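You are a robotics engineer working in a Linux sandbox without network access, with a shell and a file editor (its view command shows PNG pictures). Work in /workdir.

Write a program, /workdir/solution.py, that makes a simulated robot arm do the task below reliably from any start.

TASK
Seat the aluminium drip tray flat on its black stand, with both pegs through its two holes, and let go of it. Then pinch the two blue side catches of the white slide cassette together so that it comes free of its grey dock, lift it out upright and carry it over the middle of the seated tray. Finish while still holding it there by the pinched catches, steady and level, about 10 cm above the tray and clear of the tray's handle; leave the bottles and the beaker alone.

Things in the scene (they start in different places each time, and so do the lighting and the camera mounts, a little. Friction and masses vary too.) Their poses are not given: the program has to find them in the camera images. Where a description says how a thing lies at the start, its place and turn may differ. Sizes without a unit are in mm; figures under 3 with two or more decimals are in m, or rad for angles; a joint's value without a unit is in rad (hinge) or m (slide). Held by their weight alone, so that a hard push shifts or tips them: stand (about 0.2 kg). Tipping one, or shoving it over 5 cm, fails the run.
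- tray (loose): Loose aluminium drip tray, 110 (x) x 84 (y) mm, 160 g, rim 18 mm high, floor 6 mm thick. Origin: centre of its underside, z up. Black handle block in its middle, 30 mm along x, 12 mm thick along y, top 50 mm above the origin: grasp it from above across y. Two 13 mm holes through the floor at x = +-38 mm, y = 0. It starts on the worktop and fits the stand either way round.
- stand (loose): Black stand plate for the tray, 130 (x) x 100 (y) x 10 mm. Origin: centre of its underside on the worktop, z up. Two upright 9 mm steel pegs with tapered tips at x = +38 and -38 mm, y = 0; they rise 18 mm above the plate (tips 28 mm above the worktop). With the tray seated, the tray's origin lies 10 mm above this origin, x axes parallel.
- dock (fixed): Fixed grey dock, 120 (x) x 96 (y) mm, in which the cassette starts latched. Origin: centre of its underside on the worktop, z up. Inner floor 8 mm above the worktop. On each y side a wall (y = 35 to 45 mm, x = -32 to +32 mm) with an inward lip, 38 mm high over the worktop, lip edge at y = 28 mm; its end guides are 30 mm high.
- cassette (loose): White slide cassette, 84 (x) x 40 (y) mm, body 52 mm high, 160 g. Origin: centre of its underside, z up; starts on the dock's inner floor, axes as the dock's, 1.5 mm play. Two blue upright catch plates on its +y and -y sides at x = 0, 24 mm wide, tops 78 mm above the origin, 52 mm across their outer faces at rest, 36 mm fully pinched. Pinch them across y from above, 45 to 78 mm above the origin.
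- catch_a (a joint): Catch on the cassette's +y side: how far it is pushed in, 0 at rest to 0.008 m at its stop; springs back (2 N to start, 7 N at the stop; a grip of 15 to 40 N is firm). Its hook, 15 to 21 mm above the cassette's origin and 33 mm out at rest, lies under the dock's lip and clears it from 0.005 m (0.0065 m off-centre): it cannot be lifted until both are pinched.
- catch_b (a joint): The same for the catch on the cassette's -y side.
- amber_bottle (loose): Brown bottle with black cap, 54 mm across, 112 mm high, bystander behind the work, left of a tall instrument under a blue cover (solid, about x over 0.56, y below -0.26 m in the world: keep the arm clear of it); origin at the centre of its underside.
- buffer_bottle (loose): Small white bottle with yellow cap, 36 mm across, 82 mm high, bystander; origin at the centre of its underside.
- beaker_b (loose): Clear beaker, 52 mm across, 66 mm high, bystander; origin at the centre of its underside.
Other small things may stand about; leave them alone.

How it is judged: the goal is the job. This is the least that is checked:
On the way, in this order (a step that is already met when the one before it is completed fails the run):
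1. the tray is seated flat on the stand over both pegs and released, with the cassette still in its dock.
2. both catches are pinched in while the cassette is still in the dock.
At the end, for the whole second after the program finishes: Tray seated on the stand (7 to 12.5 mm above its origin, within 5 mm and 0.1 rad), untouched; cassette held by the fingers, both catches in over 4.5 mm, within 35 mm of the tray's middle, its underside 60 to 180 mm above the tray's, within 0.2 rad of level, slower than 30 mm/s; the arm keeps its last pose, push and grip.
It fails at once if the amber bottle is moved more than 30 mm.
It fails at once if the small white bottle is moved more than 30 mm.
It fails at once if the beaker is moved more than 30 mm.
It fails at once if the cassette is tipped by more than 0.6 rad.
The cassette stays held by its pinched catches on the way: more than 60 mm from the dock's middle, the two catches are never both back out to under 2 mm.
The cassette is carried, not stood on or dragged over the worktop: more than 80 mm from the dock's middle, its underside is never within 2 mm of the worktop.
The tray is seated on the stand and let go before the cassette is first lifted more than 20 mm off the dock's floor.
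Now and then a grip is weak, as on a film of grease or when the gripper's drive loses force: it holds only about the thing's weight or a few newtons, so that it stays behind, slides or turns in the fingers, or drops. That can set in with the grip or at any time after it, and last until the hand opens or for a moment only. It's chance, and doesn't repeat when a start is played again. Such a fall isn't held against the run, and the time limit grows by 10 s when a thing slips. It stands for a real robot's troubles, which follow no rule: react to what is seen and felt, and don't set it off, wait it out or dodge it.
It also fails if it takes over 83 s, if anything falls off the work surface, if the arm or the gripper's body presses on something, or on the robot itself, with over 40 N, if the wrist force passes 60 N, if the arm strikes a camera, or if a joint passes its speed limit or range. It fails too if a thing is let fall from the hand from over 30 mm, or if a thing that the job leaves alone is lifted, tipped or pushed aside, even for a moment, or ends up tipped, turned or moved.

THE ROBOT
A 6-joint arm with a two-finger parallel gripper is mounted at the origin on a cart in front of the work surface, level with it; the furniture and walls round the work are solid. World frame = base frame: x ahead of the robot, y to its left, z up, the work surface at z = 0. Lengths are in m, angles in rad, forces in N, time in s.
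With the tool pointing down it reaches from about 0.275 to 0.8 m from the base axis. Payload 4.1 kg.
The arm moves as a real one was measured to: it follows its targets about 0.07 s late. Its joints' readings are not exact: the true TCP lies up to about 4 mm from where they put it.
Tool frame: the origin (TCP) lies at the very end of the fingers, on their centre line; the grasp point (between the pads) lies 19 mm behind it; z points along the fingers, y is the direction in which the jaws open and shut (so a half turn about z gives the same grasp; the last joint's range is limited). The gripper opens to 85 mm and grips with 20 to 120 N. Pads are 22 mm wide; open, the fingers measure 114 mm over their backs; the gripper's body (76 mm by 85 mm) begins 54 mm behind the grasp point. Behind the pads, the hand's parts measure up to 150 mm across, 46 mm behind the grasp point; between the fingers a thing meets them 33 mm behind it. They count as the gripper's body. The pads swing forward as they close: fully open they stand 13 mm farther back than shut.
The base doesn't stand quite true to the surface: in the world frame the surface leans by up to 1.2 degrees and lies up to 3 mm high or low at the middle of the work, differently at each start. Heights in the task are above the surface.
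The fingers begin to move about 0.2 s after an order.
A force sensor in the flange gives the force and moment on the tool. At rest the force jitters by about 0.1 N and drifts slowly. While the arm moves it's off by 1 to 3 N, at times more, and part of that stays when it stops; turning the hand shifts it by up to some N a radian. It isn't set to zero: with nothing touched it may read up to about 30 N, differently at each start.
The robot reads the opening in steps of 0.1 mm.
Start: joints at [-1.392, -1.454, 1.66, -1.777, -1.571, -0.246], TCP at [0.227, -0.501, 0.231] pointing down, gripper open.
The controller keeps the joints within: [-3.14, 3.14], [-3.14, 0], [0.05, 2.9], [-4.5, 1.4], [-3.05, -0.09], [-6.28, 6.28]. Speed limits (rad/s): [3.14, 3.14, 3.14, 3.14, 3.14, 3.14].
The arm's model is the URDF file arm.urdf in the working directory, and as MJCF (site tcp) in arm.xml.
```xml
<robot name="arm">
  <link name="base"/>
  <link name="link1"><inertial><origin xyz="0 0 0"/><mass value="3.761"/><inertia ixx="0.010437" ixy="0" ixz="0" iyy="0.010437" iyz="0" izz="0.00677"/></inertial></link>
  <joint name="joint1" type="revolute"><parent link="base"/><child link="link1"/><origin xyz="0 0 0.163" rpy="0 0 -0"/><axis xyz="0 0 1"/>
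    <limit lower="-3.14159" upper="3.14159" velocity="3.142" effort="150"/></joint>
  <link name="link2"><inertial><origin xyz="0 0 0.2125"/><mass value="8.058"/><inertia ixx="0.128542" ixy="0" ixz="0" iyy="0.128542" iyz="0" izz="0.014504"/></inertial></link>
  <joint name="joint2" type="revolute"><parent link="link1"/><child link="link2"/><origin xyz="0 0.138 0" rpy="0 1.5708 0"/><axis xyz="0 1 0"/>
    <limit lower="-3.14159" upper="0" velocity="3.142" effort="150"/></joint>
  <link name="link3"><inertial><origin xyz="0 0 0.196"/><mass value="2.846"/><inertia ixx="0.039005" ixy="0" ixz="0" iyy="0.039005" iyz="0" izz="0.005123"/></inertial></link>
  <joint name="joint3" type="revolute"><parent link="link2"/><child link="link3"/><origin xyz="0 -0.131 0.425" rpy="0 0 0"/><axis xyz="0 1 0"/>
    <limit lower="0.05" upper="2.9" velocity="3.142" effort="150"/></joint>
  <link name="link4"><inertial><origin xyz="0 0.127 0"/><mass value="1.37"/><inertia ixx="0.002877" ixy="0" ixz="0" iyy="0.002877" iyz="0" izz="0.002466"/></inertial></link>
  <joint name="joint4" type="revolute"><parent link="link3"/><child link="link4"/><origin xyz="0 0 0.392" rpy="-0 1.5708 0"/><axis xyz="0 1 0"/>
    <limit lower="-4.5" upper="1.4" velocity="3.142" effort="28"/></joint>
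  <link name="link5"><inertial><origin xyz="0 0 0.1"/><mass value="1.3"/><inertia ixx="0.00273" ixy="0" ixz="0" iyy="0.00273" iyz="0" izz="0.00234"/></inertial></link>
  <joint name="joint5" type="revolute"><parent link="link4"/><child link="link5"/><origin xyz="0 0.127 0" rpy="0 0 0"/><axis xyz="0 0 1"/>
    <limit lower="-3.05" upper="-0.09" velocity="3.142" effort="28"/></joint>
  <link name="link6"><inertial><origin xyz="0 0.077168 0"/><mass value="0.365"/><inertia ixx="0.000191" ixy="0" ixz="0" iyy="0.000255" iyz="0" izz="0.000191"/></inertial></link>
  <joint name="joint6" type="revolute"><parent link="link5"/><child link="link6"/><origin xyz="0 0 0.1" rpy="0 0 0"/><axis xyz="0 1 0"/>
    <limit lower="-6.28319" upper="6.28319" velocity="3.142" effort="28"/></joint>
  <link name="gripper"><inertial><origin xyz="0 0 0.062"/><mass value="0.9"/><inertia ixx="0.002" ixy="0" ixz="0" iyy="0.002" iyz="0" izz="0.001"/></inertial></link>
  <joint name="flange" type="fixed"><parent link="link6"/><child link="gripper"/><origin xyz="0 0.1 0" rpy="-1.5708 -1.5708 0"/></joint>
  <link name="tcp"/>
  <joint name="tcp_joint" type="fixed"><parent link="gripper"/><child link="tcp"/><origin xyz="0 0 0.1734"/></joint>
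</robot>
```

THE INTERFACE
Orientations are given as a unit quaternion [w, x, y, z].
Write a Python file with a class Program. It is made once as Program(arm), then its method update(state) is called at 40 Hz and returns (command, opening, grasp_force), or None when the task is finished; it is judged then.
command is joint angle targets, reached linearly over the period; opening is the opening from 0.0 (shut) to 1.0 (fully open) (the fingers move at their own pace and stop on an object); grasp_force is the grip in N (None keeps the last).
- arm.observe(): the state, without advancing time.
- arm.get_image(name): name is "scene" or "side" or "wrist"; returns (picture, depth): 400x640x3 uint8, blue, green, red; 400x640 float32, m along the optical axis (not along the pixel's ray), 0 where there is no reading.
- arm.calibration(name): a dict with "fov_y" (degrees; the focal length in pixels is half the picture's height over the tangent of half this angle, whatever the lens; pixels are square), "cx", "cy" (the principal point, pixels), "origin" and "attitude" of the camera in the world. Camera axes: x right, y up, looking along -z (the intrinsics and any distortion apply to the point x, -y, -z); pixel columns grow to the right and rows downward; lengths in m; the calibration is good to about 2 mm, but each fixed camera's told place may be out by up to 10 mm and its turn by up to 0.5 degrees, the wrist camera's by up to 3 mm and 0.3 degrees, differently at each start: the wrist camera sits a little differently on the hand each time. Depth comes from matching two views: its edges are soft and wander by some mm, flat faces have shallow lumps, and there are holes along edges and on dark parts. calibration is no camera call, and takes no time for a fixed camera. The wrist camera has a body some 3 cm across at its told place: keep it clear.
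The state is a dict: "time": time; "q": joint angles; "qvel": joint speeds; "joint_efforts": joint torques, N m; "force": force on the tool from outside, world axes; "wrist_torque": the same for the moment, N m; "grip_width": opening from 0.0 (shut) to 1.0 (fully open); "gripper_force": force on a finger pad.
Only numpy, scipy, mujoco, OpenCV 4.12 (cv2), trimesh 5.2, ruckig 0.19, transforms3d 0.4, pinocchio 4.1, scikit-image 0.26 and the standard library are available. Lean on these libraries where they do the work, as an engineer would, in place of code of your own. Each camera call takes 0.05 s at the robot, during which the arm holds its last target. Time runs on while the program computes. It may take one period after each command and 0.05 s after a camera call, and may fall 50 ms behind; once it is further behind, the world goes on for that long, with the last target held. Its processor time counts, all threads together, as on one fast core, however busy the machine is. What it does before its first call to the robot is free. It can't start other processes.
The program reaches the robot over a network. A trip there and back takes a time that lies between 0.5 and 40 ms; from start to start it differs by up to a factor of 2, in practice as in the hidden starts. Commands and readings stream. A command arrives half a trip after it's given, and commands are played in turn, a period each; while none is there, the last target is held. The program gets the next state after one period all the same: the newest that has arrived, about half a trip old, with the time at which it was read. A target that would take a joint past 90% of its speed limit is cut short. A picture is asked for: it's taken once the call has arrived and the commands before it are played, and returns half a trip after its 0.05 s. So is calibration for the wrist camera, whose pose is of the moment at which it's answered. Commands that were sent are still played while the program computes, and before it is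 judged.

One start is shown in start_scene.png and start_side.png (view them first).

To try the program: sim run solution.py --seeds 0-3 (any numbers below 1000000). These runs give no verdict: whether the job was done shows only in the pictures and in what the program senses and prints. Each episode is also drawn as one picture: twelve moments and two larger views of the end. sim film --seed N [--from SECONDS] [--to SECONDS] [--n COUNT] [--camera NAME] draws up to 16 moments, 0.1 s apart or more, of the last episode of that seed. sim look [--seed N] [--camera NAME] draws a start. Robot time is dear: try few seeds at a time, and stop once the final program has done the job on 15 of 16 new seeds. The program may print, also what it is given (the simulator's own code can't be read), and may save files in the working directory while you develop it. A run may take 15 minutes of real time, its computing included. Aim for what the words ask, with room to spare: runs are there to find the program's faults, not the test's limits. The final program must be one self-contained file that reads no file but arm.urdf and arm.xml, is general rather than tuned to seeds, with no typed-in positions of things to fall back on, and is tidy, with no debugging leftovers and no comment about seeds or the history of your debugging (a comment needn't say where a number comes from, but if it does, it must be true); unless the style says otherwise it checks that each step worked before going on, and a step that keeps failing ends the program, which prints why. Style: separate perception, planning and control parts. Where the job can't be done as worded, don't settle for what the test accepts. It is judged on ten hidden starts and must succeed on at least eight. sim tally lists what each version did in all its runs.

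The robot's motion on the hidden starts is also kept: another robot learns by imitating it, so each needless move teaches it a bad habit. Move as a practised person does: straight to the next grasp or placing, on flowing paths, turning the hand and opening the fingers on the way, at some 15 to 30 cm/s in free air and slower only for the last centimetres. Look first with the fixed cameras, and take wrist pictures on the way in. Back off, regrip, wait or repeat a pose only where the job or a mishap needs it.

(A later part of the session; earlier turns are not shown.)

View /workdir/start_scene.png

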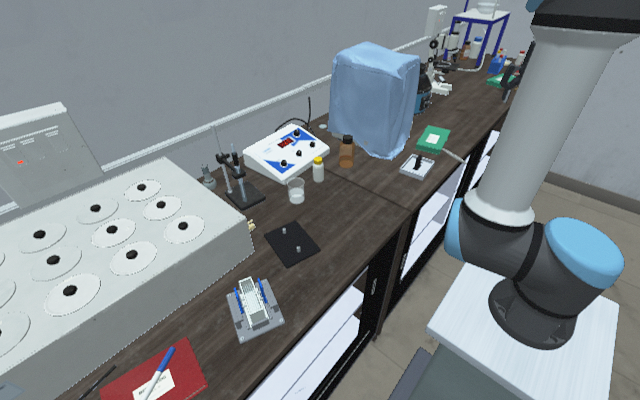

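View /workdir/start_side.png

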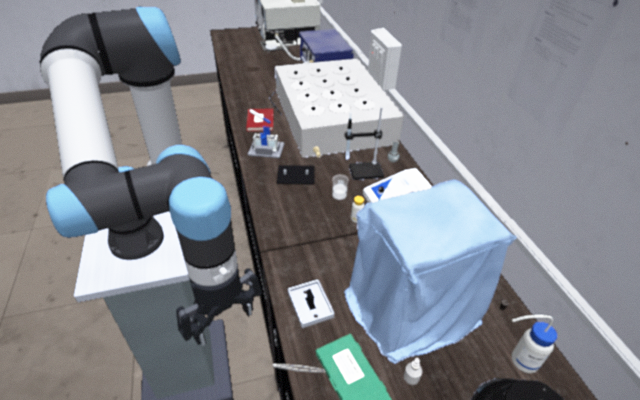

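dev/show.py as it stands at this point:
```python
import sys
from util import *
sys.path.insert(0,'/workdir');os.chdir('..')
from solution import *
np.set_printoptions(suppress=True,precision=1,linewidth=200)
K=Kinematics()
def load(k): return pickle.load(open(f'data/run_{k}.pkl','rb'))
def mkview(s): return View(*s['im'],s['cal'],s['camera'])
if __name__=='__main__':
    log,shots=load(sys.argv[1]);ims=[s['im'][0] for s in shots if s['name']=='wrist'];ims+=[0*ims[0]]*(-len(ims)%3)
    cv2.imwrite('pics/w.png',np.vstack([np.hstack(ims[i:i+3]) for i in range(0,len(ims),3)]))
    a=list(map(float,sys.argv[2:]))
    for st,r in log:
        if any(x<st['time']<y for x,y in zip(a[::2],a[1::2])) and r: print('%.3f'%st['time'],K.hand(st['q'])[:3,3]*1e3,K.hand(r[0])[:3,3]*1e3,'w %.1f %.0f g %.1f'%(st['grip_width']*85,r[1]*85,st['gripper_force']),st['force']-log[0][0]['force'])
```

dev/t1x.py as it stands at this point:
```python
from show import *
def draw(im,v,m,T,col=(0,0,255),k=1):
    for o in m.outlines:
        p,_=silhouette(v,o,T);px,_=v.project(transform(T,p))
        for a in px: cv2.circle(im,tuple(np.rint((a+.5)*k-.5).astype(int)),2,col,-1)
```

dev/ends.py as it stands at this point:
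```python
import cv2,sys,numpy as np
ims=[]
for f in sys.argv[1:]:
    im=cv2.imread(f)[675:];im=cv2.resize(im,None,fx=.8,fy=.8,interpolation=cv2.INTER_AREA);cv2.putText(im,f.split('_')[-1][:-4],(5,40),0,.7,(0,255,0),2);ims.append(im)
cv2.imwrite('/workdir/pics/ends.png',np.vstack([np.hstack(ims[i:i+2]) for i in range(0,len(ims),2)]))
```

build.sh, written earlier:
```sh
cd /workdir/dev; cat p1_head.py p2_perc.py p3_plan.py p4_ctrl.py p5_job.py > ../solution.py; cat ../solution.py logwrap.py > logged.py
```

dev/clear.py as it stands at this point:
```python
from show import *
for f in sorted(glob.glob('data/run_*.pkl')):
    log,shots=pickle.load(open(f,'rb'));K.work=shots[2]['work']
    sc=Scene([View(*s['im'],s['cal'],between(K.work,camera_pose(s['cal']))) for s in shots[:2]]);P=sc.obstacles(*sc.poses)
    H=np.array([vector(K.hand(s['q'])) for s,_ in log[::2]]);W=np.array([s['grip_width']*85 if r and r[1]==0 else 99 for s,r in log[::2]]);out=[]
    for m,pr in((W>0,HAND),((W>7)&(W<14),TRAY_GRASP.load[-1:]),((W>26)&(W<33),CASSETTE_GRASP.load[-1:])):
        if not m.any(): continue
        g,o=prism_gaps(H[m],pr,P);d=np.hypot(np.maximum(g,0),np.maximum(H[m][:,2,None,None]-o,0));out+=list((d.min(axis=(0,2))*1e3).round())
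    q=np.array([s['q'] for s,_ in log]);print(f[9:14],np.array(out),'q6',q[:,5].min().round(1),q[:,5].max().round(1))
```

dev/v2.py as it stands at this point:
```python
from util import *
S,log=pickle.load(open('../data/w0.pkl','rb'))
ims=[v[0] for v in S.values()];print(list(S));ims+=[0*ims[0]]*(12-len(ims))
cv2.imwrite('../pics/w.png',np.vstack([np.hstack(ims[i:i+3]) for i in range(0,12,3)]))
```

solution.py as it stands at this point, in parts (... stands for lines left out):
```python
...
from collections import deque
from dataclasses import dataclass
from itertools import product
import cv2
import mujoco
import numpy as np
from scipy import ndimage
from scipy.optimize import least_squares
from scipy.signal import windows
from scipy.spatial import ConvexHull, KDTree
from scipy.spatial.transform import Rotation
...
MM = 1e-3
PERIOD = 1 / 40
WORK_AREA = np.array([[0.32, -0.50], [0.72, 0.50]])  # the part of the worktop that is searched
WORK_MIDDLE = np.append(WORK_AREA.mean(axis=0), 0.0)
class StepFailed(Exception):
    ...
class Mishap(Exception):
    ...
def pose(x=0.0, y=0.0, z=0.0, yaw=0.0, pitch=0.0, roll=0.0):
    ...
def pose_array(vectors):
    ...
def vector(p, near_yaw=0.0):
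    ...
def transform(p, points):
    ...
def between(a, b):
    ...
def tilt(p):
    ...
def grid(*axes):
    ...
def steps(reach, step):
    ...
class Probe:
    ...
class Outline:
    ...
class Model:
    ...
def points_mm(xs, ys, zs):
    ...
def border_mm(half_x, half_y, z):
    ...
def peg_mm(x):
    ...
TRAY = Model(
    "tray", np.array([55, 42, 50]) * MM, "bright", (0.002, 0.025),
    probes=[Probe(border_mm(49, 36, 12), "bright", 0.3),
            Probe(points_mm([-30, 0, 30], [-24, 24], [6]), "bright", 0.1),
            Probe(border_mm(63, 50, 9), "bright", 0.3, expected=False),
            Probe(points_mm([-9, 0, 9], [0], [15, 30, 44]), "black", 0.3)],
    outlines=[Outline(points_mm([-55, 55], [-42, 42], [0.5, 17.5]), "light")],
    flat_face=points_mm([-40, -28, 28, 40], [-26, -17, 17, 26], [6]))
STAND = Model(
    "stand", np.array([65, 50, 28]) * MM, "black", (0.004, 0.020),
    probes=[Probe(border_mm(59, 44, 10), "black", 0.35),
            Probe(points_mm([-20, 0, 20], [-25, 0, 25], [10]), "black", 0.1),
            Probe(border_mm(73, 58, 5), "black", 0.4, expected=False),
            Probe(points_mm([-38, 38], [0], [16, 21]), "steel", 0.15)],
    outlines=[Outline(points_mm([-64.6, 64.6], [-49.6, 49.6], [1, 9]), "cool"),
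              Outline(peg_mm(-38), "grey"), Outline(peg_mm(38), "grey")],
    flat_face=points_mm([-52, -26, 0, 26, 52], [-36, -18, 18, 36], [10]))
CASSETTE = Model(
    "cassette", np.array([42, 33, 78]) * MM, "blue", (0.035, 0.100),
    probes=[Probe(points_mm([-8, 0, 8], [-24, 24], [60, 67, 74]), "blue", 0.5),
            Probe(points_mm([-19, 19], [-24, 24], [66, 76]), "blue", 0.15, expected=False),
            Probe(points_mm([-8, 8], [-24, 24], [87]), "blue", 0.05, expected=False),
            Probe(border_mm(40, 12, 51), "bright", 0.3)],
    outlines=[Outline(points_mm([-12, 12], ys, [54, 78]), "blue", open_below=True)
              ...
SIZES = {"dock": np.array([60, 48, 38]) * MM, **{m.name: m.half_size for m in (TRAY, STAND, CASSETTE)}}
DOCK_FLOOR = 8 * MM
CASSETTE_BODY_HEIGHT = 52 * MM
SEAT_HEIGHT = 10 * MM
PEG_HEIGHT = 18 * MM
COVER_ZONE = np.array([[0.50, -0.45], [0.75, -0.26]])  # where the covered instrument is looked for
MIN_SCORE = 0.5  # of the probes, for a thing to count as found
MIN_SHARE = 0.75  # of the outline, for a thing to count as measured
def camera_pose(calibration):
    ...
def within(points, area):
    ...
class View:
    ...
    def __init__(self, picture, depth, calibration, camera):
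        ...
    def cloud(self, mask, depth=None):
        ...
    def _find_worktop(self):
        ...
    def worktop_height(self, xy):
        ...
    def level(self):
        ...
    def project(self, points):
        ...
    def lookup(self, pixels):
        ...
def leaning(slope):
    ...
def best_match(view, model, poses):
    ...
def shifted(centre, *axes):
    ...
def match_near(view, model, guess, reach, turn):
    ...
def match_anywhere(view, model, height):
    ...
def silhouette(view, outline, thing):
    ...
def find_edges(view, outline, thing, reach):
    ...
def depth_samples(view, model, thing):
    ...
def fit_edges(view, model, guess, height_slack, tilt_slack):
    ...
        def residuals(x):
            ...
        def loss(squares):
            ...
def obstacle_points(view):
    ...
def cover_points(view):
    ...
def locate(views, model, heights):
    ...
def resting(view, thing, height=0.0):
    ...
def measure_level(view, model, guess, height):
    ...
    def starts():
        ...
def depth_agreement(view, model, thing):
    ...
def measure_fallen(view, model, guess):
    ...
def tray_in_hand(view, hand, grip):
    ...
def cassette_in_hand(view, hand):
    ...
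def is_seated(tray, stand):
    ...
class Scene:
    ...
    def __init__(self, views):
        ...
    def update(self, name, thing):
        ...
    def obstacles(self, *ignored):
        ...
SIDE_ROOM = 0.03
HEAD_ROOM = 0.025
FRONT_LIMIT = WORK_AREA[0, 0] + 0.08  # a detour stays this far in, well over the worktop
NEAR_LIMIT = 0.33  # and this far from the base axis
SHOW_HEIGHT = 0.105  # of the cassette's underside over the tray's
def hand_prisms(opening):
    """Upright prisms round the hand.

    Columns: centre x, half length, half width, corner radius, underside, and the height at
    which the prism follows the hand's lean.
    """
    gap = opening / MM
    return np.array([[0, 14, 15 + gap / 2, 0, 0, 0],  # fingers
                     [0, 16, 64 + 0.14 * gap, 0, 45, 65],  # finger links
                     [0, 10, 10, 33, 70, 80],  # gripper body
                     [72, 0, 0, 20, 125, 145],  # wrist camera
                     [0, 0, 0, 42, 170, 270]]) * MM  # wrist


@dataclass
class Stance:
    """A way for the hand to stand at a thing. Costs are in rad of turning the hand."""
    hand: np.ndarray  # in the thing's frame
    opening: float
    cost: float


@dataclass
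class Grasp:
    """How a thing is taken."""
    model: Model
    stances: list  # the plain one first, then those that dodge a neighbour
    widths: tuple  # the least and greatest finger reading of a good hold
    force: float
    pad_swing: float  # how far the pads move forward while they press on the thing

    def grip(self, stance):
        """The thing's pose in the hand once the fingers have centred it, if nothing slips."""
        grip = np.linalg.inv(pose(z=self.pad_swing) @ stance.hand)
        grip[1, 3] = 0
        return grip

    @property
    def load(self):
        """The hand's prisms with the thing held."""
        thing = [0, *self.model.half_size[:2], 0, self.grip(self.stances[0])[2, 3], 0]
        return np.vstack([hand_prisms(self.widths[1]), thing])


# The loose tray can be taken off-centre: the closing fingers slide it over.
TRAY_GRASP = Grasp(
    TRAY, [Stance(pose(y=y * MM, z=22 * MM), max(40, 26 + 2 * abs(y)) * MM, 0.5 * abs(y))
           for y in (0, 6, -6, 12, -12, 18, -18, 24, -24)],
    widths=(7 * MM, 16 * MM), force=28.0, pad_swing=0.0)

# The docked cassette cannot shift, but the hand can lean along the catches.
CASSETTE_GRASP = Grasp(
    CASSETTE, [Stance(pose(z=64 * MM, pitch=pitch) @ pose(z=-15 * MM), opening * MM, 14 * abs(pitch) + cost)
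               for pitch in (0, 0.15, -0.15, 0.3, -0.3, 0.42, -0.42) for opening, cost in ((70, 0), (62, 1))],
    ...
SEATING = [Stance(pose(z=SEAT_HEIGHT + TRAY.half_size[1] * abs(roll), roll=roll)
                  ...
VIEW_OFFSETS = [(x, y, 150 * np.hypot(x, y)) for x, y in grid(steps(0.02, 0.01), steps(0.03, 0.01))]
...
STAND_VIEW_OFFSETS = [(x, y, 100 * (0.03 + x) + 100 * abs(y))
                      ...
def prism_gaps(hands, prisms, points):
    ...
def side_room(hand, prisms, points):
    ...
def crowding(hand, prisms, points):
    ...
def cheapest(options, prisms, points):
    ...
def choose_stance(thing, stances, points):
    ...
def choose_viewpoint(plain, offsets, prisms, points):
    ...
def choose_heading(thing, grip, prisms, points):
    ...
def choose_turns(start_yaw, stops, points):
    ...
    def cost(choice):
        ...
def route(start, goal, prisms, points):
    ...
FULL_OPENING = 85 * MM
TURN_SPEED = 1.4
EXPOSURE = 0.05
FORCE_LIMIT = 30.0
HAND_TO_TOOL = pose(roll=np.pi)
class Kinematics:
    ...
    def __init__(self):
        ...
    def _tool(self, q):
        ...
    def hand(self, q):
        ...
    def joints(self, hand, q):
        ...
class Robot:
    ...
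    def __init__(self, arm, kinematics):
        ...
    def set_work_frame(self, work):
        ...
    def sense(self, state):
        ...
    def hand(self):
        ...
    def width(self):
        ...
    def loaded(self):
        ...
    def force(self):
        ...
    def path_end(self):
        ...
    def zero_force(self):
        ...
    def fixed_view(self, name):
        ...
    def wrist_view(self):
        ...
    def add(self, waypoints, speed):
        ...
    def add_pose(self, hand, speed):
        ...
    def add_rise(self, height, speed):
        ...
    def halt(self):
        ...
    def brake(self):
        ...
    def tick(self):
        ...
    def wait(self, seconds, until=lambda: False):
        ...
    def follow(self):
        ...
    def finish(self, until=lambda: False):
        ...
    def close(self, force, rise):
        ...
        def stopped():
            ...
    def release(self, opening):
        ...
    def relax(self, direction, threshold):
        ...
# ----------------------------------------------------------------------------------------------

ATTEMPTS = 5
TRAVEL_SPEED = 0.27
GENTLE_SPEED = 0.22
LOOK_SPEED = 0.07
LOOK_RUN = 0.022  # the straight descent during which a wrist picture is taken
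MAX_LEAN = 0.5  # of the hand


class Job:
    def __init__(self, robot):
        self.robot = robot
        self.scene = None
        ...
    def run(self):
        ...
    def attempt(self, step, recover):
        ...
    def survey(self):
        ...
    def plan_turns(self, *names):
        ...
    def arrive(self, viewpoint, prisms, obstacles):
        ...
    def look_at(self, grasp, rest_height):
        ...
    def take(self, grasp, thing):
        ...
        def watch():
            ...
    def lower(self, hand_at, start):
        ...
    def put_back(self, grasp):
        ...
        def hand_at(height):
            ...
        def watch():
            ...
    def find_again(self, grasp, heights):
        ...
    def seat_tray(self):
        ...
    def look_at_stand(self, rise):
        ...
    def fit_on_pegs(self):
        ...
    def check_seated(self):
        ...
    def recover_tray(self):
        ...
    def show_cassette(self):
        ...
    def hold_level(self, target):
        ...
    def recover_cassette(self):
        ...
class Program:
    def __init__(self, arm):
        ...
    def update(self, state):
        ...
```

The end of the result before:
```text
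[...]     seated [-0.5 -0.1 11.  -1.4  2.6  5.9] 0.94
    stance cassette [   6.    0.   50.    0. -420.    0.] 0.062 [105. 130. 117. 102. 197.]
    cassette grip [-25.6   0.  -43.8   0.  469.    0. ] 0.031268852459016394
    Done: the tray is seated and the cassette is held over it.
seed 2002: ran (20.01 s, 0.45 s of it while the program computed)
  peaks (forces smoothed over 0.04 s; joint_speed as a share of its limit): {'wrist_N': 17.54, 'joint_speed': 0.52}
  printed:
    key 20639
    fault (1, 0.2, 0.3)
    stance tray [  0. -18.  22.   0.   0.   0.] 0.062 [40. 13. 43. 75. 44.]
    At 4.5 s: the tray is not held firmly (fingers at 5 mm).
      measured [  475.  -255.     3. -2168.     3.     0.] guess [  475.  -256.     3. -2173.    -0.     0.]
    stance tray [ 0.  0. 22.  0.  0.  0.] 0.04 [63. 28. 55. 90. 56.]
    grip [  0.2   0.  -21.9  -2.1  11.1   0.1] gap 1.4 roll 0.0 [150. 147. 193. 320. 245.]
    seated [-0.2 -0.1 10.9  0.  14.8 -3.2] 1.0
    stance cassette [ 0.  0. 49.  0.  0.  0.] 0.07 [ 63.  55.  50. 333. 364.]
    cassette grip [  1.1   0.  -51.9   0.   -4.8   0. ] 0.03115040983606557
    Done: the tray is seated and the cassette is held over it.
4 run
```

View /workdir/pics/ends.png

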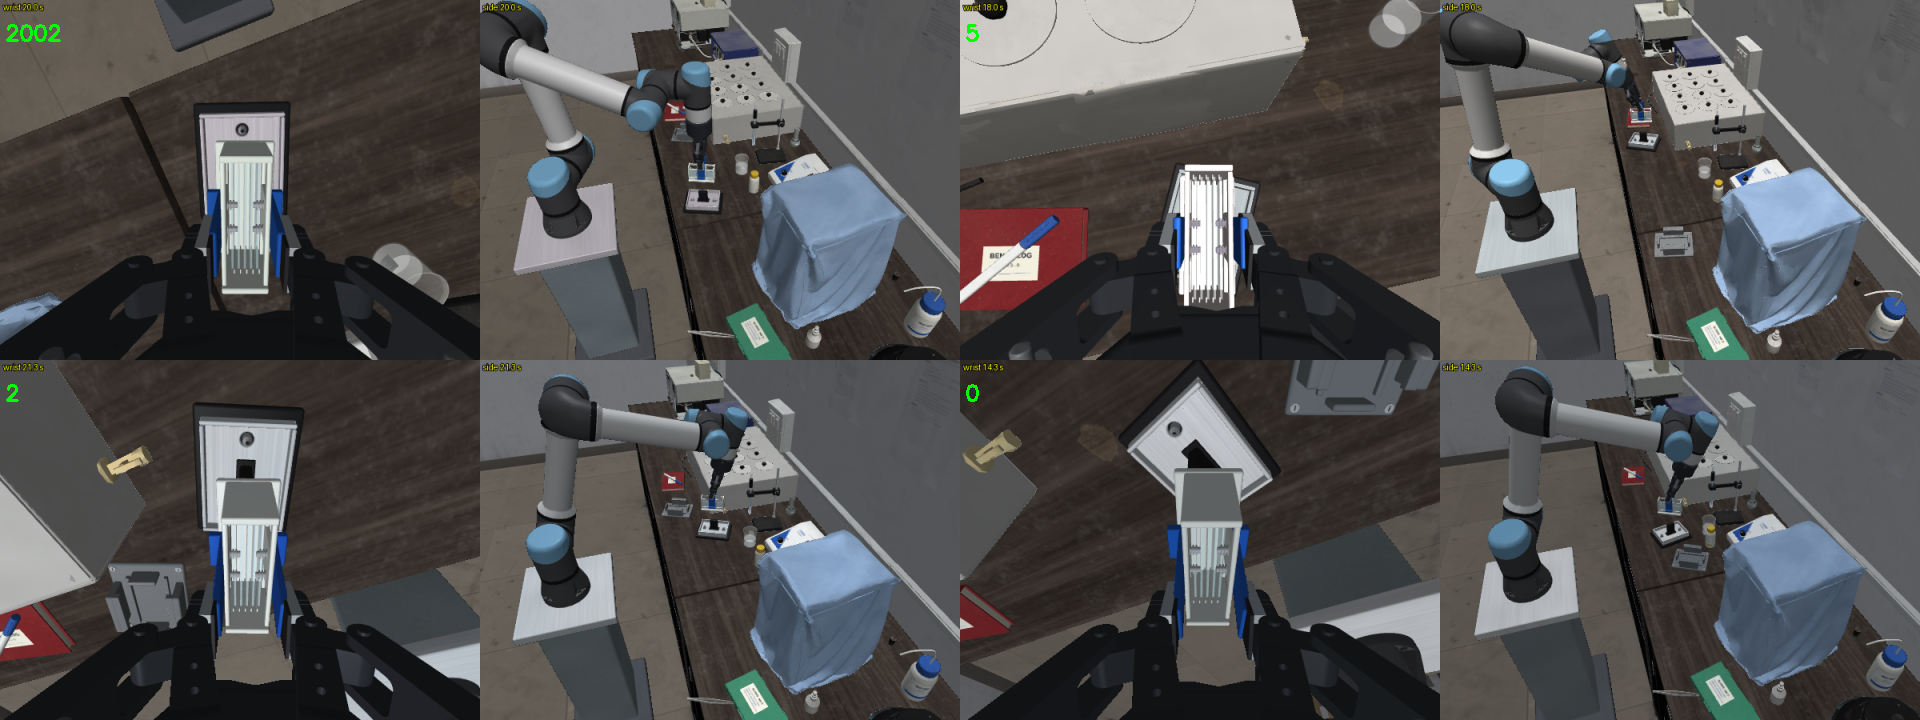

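```bash
cd /workdir/dev; cat > t14.py <<'E'
from show import *
from t1x import draw
R=[]
for f in sorted(glob.glob('data/run_*.pkl')):
    log,shots=pickle.load(open(f,'rb'))
    for s in shots[2:]:
        if s['name']=='wrist' and 'camera' in s and 10<s['st']['grip_width']*85<38.5 and (s['st']['grip_width']*85<13 or s['st']['gripper_force']<1):
            v=mkview(s);T,sh=fit_edges(v,TRAY,s['hand']@pose(z=-.022),.01,.1);R.append((sh,f[9:14],s,v,T))
R.sort(key=lambda r:r[0]);print([(round(float(r[0]),2),r[1]) for r in R[:16]],len(R));ims=[]
for sh,k,s,v,T in [r for r in R if r[0]>.6][:6]:
    im=cv2.resize(s['im'][0],None,fx=3,fy=3,interpolation=cv2.INTER_CUBIC);p,n,e,c=find_edges(v,TRAY.outlines[0],T,3)
    for a in e: cv2.circle(im,tuple(np.rint((a+.5)*3-.5).astype(int)),2,(0,255,0),-1)
    draw(im,v,TRAY,T,(0,0,255),3);im=im[380:1080,690:1310].copy();cv2.putText(im,'%s %.2f'%(k,sh),(5,20),0,.7,(0,255,255),2);ims.append(im)
cv2.imwrite('pics/w.png',np.vstack([np.hstack(ims[:3]),np.hstack(ims[3:])]))
E
python t14.py
```

View /workdir/pics/w.png

```text
[(0.84, '99765'), (0.89, '15505'), (0.9, '35861'), (0.9, '27427'), (0.91, '35773'), (0.91, '35773'), (0.92, '15314'), (0.93, '05061'), (0.94, '27427'), (0.94, '86073'), (0.94, '15505'), (0.95, '86073'), (0.95, '07403'), (0.95, '11081'), (0.96, '99765'), (0.97, '07403')] 46
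```

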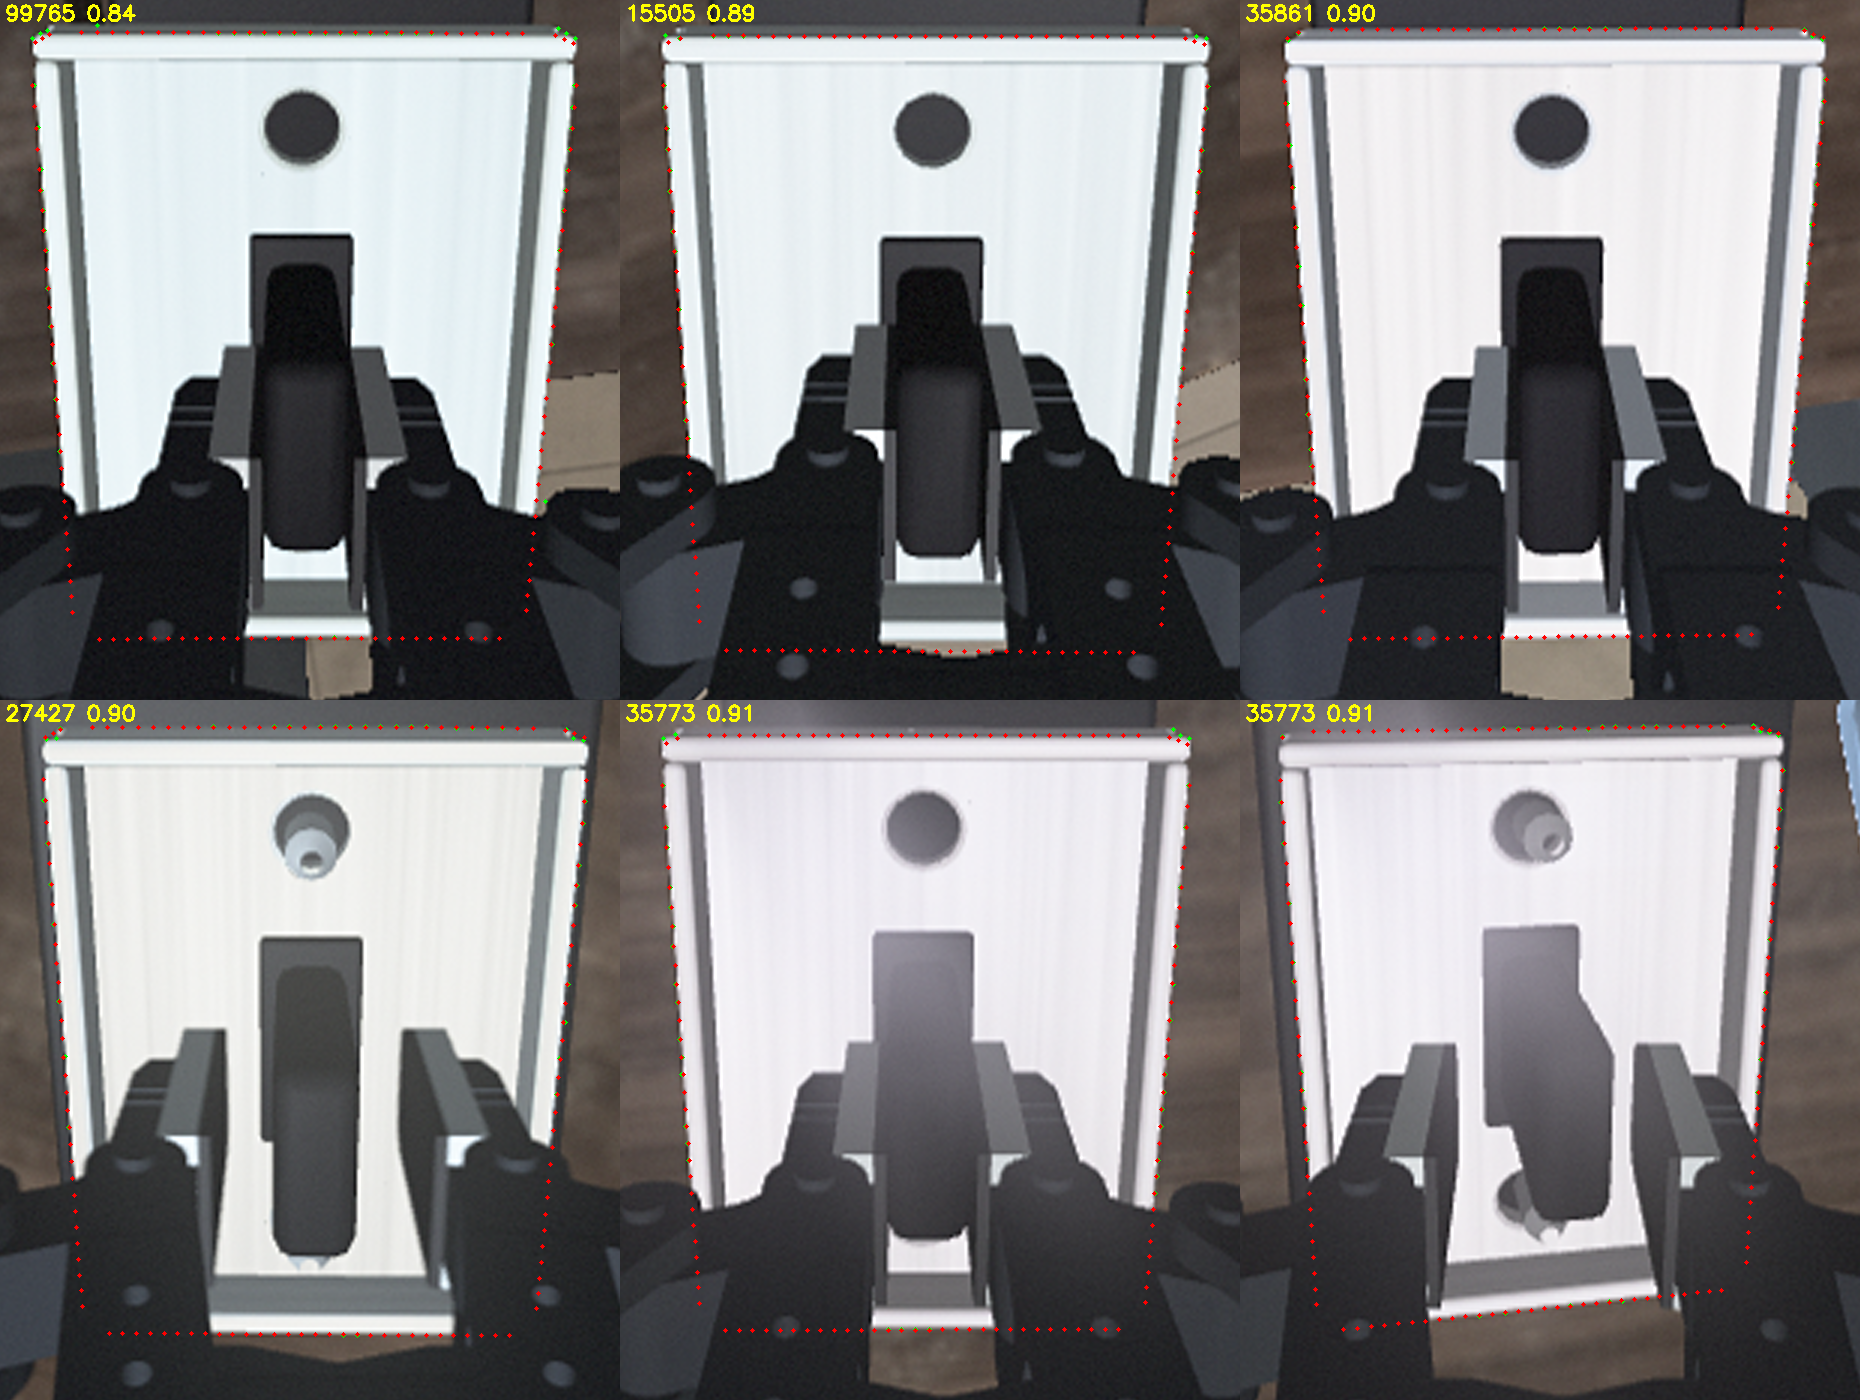

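```bash
cd /workdir/dev; sed -i 's/0.3, -0.3, 0.42, -0.42/0.3, -0.3, 0.4, -0.4/' p3_plan.py; sed -i 's/^MAX_LEAN = 0.5 /MAX_LEAN = 0.55 /' p5_job.py; sh build.sh; cd ..; grep -n -i -E 'dbg|seed|pickle|KEEP_OUT' solution.py; python - <<'E'
import ast,re
src=open('solution.py').read();t=ast.parse(src)
names=[n.name for n in ast.walk(t) if isinstance(n,(ast.FunctionDef,ast.ClassDef))]+[x.id for n in t.body if isinstance(n,ast.Assign) for x in n.targets]
print('unused:',[n for n in names if len(re.findall(r'\b'+n+r'\b',src))<2], len(src.splitlines()))
E
sim run solution.py --seeds 3000-3007 | grep -v -E 'drawn|printed';  sim run solution.py --seeds 3008-3015 | grep -v -E 'drawn|printed'; python dev/ends.py $(ls pics/film_*_300[0-7].png); mv pics/ends.png pics/ends_a.png; python dev/ends.py $(ls pics/film_*_300[89].png pics/film_*_301[0-5].png)
```

View /workdir/pics/ends_a.png

View /workdir/pics/ends.png

```text
unused: ['Program'] 1221
seed 3000: ran (15.87 s, 0.34 s of it while the program computed)
  peaks (forces smoothed over 0.04 s; joint_speed as a share of its limit): {'wrist_N': 19.49, 'joint_speed': 0.33}
    Done: the tray is seated and the cassette is held over it.
seed 3001: ran (13.37 s, 0.41 s of it while the program computed)
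  peaks (forces smoothed over 0.04 s; joint_speed as a share of its limit): {'wrist_N': 20.62, 'joint_speed': 0.19}
    Done: the tray is seated and the cassette is held over it.
seed 3002: ran (13.96 s, 0.33 s of it while the program computed)
  peaks (forces smoothed over 0.04 s; joint_speed as a share of its limit): {'wrist_N': 19.04, 'joint_speed': 0.27}
    Done: the tray is seated and the cassette is held over it.
seed 3003: ran (13.74 s, 0.35 s of it while the program computed)
  peaks (forces smoothed over 0.04 s; joint_speed as a share of its limit): {'wrist_N': 20.42, 'joint_speed': 0.19}
    Done: the tray is seated and the cassette is held over it.
seed 3004: ran (16.88 s, 0.33 s of it while the program computed)
  peaks (forces smoothed over 0.04 s; joint_speed as a share of its limit): {'wrist_N': 23.31, 'joint_speed': 0.26}
    Done: the tray is seated and the cassette is held over it.
seed 3005: ran (13.57 s, 0.35 s of it while the program computed)
  peaks (forces smoothed over 0.04 s; joint_speed as a share of its limit): {'wrist_N': 19.86, 'joint_speed': 0.23}
    Done: the tray is seated and the cassette is held over it.
seed 3006: ran (18.27 s, 0.33 s of it while the program computed)
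  peaks (forces smoothed over 0.04 s; joint_speed as a share of its limit): {'wrist_N': 17.15, 'joint_speed': 0.38}
    Done: the tray is seated and the cassette is held over it.
seed 3007: ran (15.65 s, 0.38 s of it while the program computed)
  peaks (forces smoothed over 0.04 s; joint_speed as a share of its limit): {'wrist_N': 19.02, 'joint_speed': 0.44}
    Done: the tray is seated and the cassette is held over it.
8 run
seed 3008: ran (16.38 s, 0.31 s of it while the program computed)
  peaks (forces smoothed over 0.04 s; joint_speed as a share of its limit): {'wrist_N': 18.61, 'joint_speed': 0.34}
    Done: the tray is seated and the cassette is held over it.
seed 3009: ran (18.05 s, 0.33 s of it while the program computed)
  peaks (forces smoothed over 0.04 s; joint_speed as a share of its limit): {'wrist_N': 21.56, 'joint_speed': 0.35}
    Done: the tray is seated and the cassette is held over it.
seed 3010: ran (17.08 s, 0.35 s of it while the program computed)
  peaks (forces smoothed over 0.04 s; joint_speed as a share of its limit): {'wrist_N': 20.7, 'joint_speed': 0.34}
    Done: the tray is seated and the cassette is held over it.
seed 3011: ran (15.15 s, 0.38 s of it while the program computed)
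  peaks (forces smoothed over 0.04 s; joint_speed as a share of its limit): {'wrist_N': 20.31, 'joint_speed': 0.39}
    Done: the tray is seated and the cassette is held over it.
seed 3012: ran (13.51 s, 0.31 s of it while the program computed)
  peaks (forces smoothed over 0.04 s; joint_speed as a share of its limit): {'wrist_N': 21.5, 'joint_speed': 0.34}
    Done: the tray is seated and the cassette is held over it.
seed 3013: ran (14.03 s, 0.31 s of it while the program computed)
  peaks (forces smoothed over 0.04 s; joint_speed as a share of its limit): {'wrist_N': 19.34, 'joint_speed': 0.39}
    Done: the tray is seated and the cassette is held over it.
seed 3014: ran (15.75 s, 0.35 s of it while the program computed)
  peaks (forces smoothed over 0.04 s; joint_speed as a share of its limit): {'wrist_N': 18.87, 'joint_speed': 0.35}
    Done: the tray is seated and the cassette is held over it.
seed 3015: ran (16.9 s, 0.33 s of it while the program computed)
  peaks (forces smoothed over 0.04 s; joint_speed as a share of its limit): {'wrist_N': 19.17, 'joint_speed': 0.35}
    Done: the tray is seated and the cassette is held over it.
8 run
```

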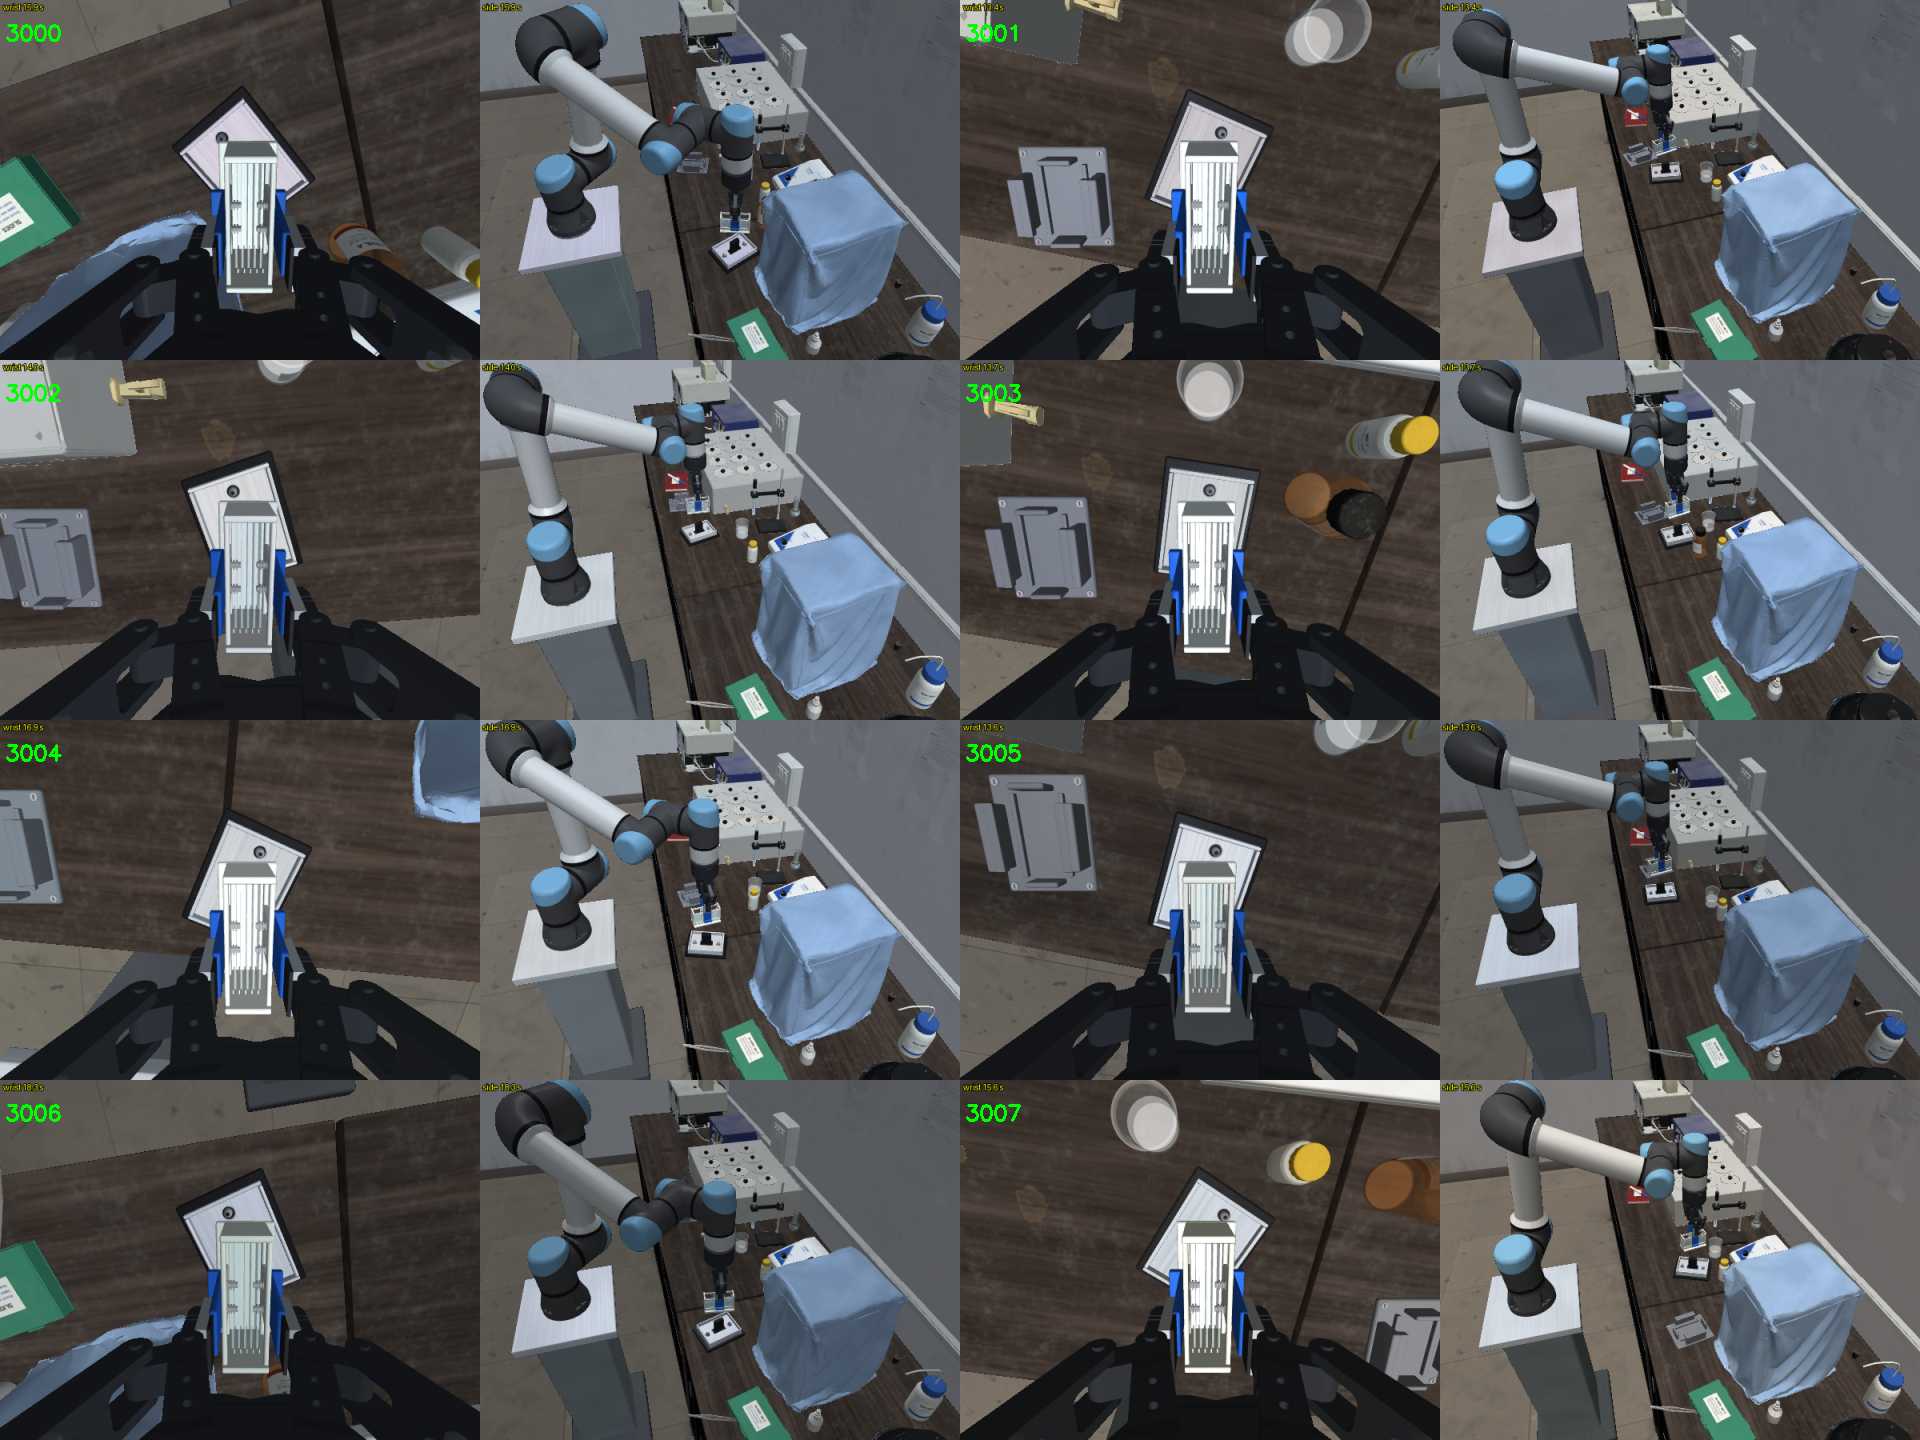

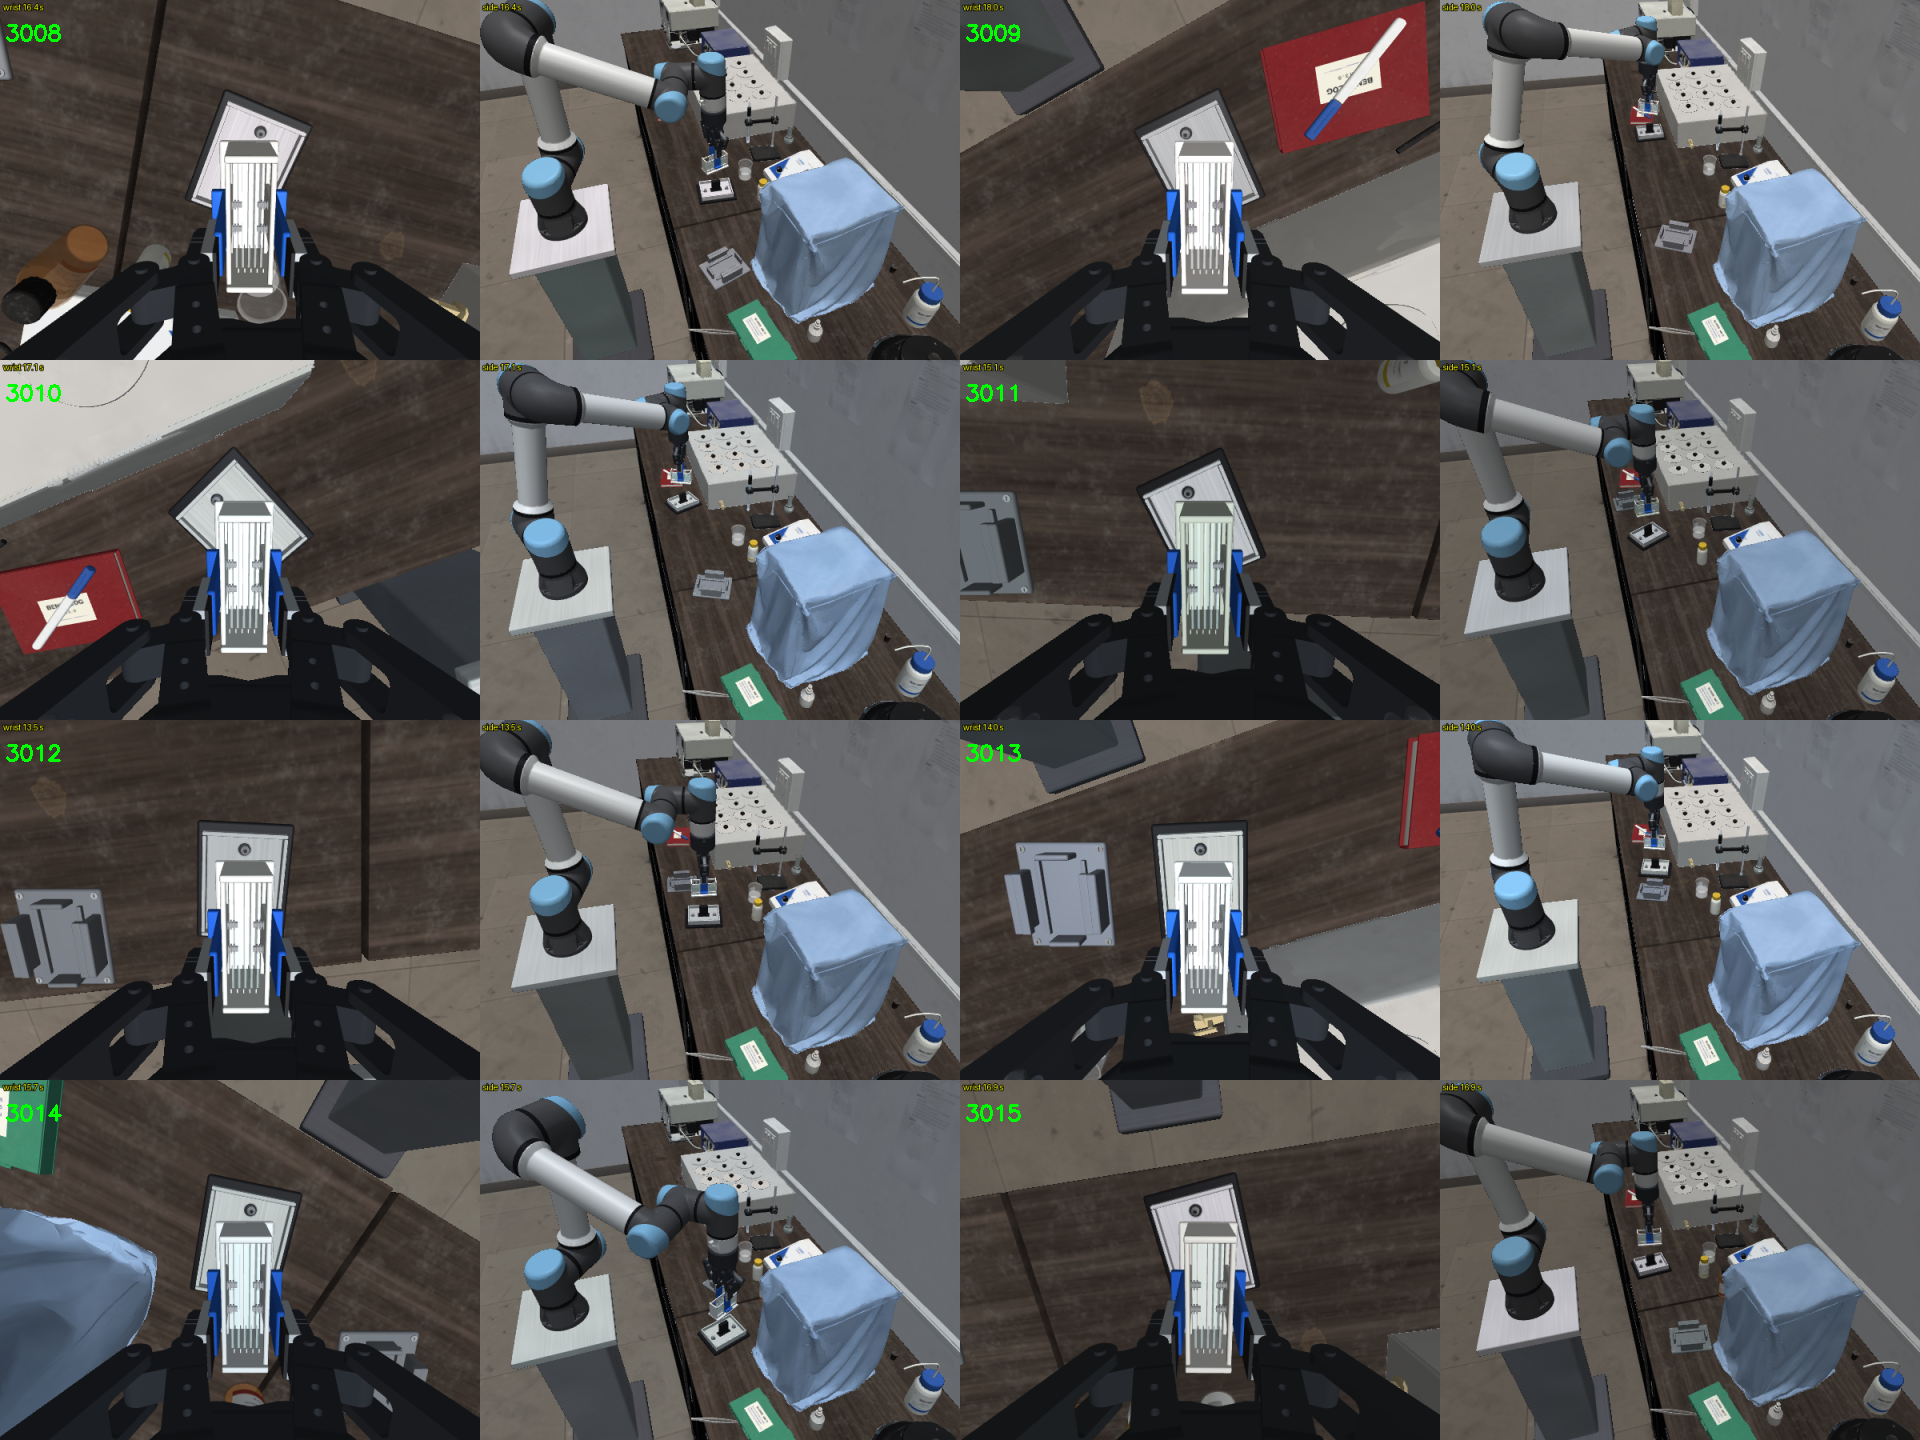

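```bash
cd /workdir && python -m py_compile solution.py && wc -l solution.py && grep -n -i -E "dbg|seed|pickle|open\(" solution.py; sim tally | tail -40
```

```text
1221 solution.py
versions 1-3: 25 runs
version 4, dev/logged.py: 2 runs, on seeds 0-1; peak wrist force 26 N, highest fall 0 mm, largest shift of a thing to be left alone 0 mm
version 5, dev/logged.py: 8 runs, on seeds 2-9; peak wrist force 24 N, highest fall 0 mm, largest shift of a thing to be left alone 0 mm
version 6, dev/logged.py: 12 runs, on seeds 3,10-20; peak wrist force 24 N, highest fall 0 mm, largest shift of a thing to be left alone 0 mm
version 7, dev/fault.py: 8 runs, on seeds 0-7; peak wrist force 60 N, highest fall 64 mm, largest shift of a thing to be left alone 0 mm
version 8, dev/fault.py: 6 runs, on seeds 0-4,7; peak wrist force 50 N, highest fall 25 mm, largest shift of a thing to be left alone 0 mm
version 9, dev/fault.py: 4 runs, on seeds 0,5-7; peak wrist force 22 N, highest fall 2 mm, largest shift of a thing to be left alone 0 mm
version 10, solution.py: 8 runs, on seeds 1000-1007; peak wrist force 24 N, highest fall 0 mm, largest shift of a thing to be left alone 0 mm
version 11, solution.py: 16 runs, on seeds 2000-2015; peak wrist force 39 N, highest fall 0 mm, largest shift of a thing to be left alone 0 mm
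version 12, dev/logged.py: 3 runs, on seeds 2000,2002,2011; peak wrist force 39 N, highest fall 0 mm, largest shift of a thing to be left alone 0 mm
version 13, dev/logged.py: 5 runs, on seeds 1,20,2000,2002,2011; peak wrist force 20 N, highest fall 0 mm, largest shift of a thing to be left alone 0 mm
version 14, dev/fault.py: 4 runs, on seeds 0,2,5,2002; peak wrist force 20 N, highest fall 11 mm, largest shift of a thing to be left alone 0 mm
version 15, solution.py as it stands: 16 runs, on seeds 3000-3015; peak wrist force 23 N, highest fall 0 mm, largest shift of a thing to be left alone 0 mm
```

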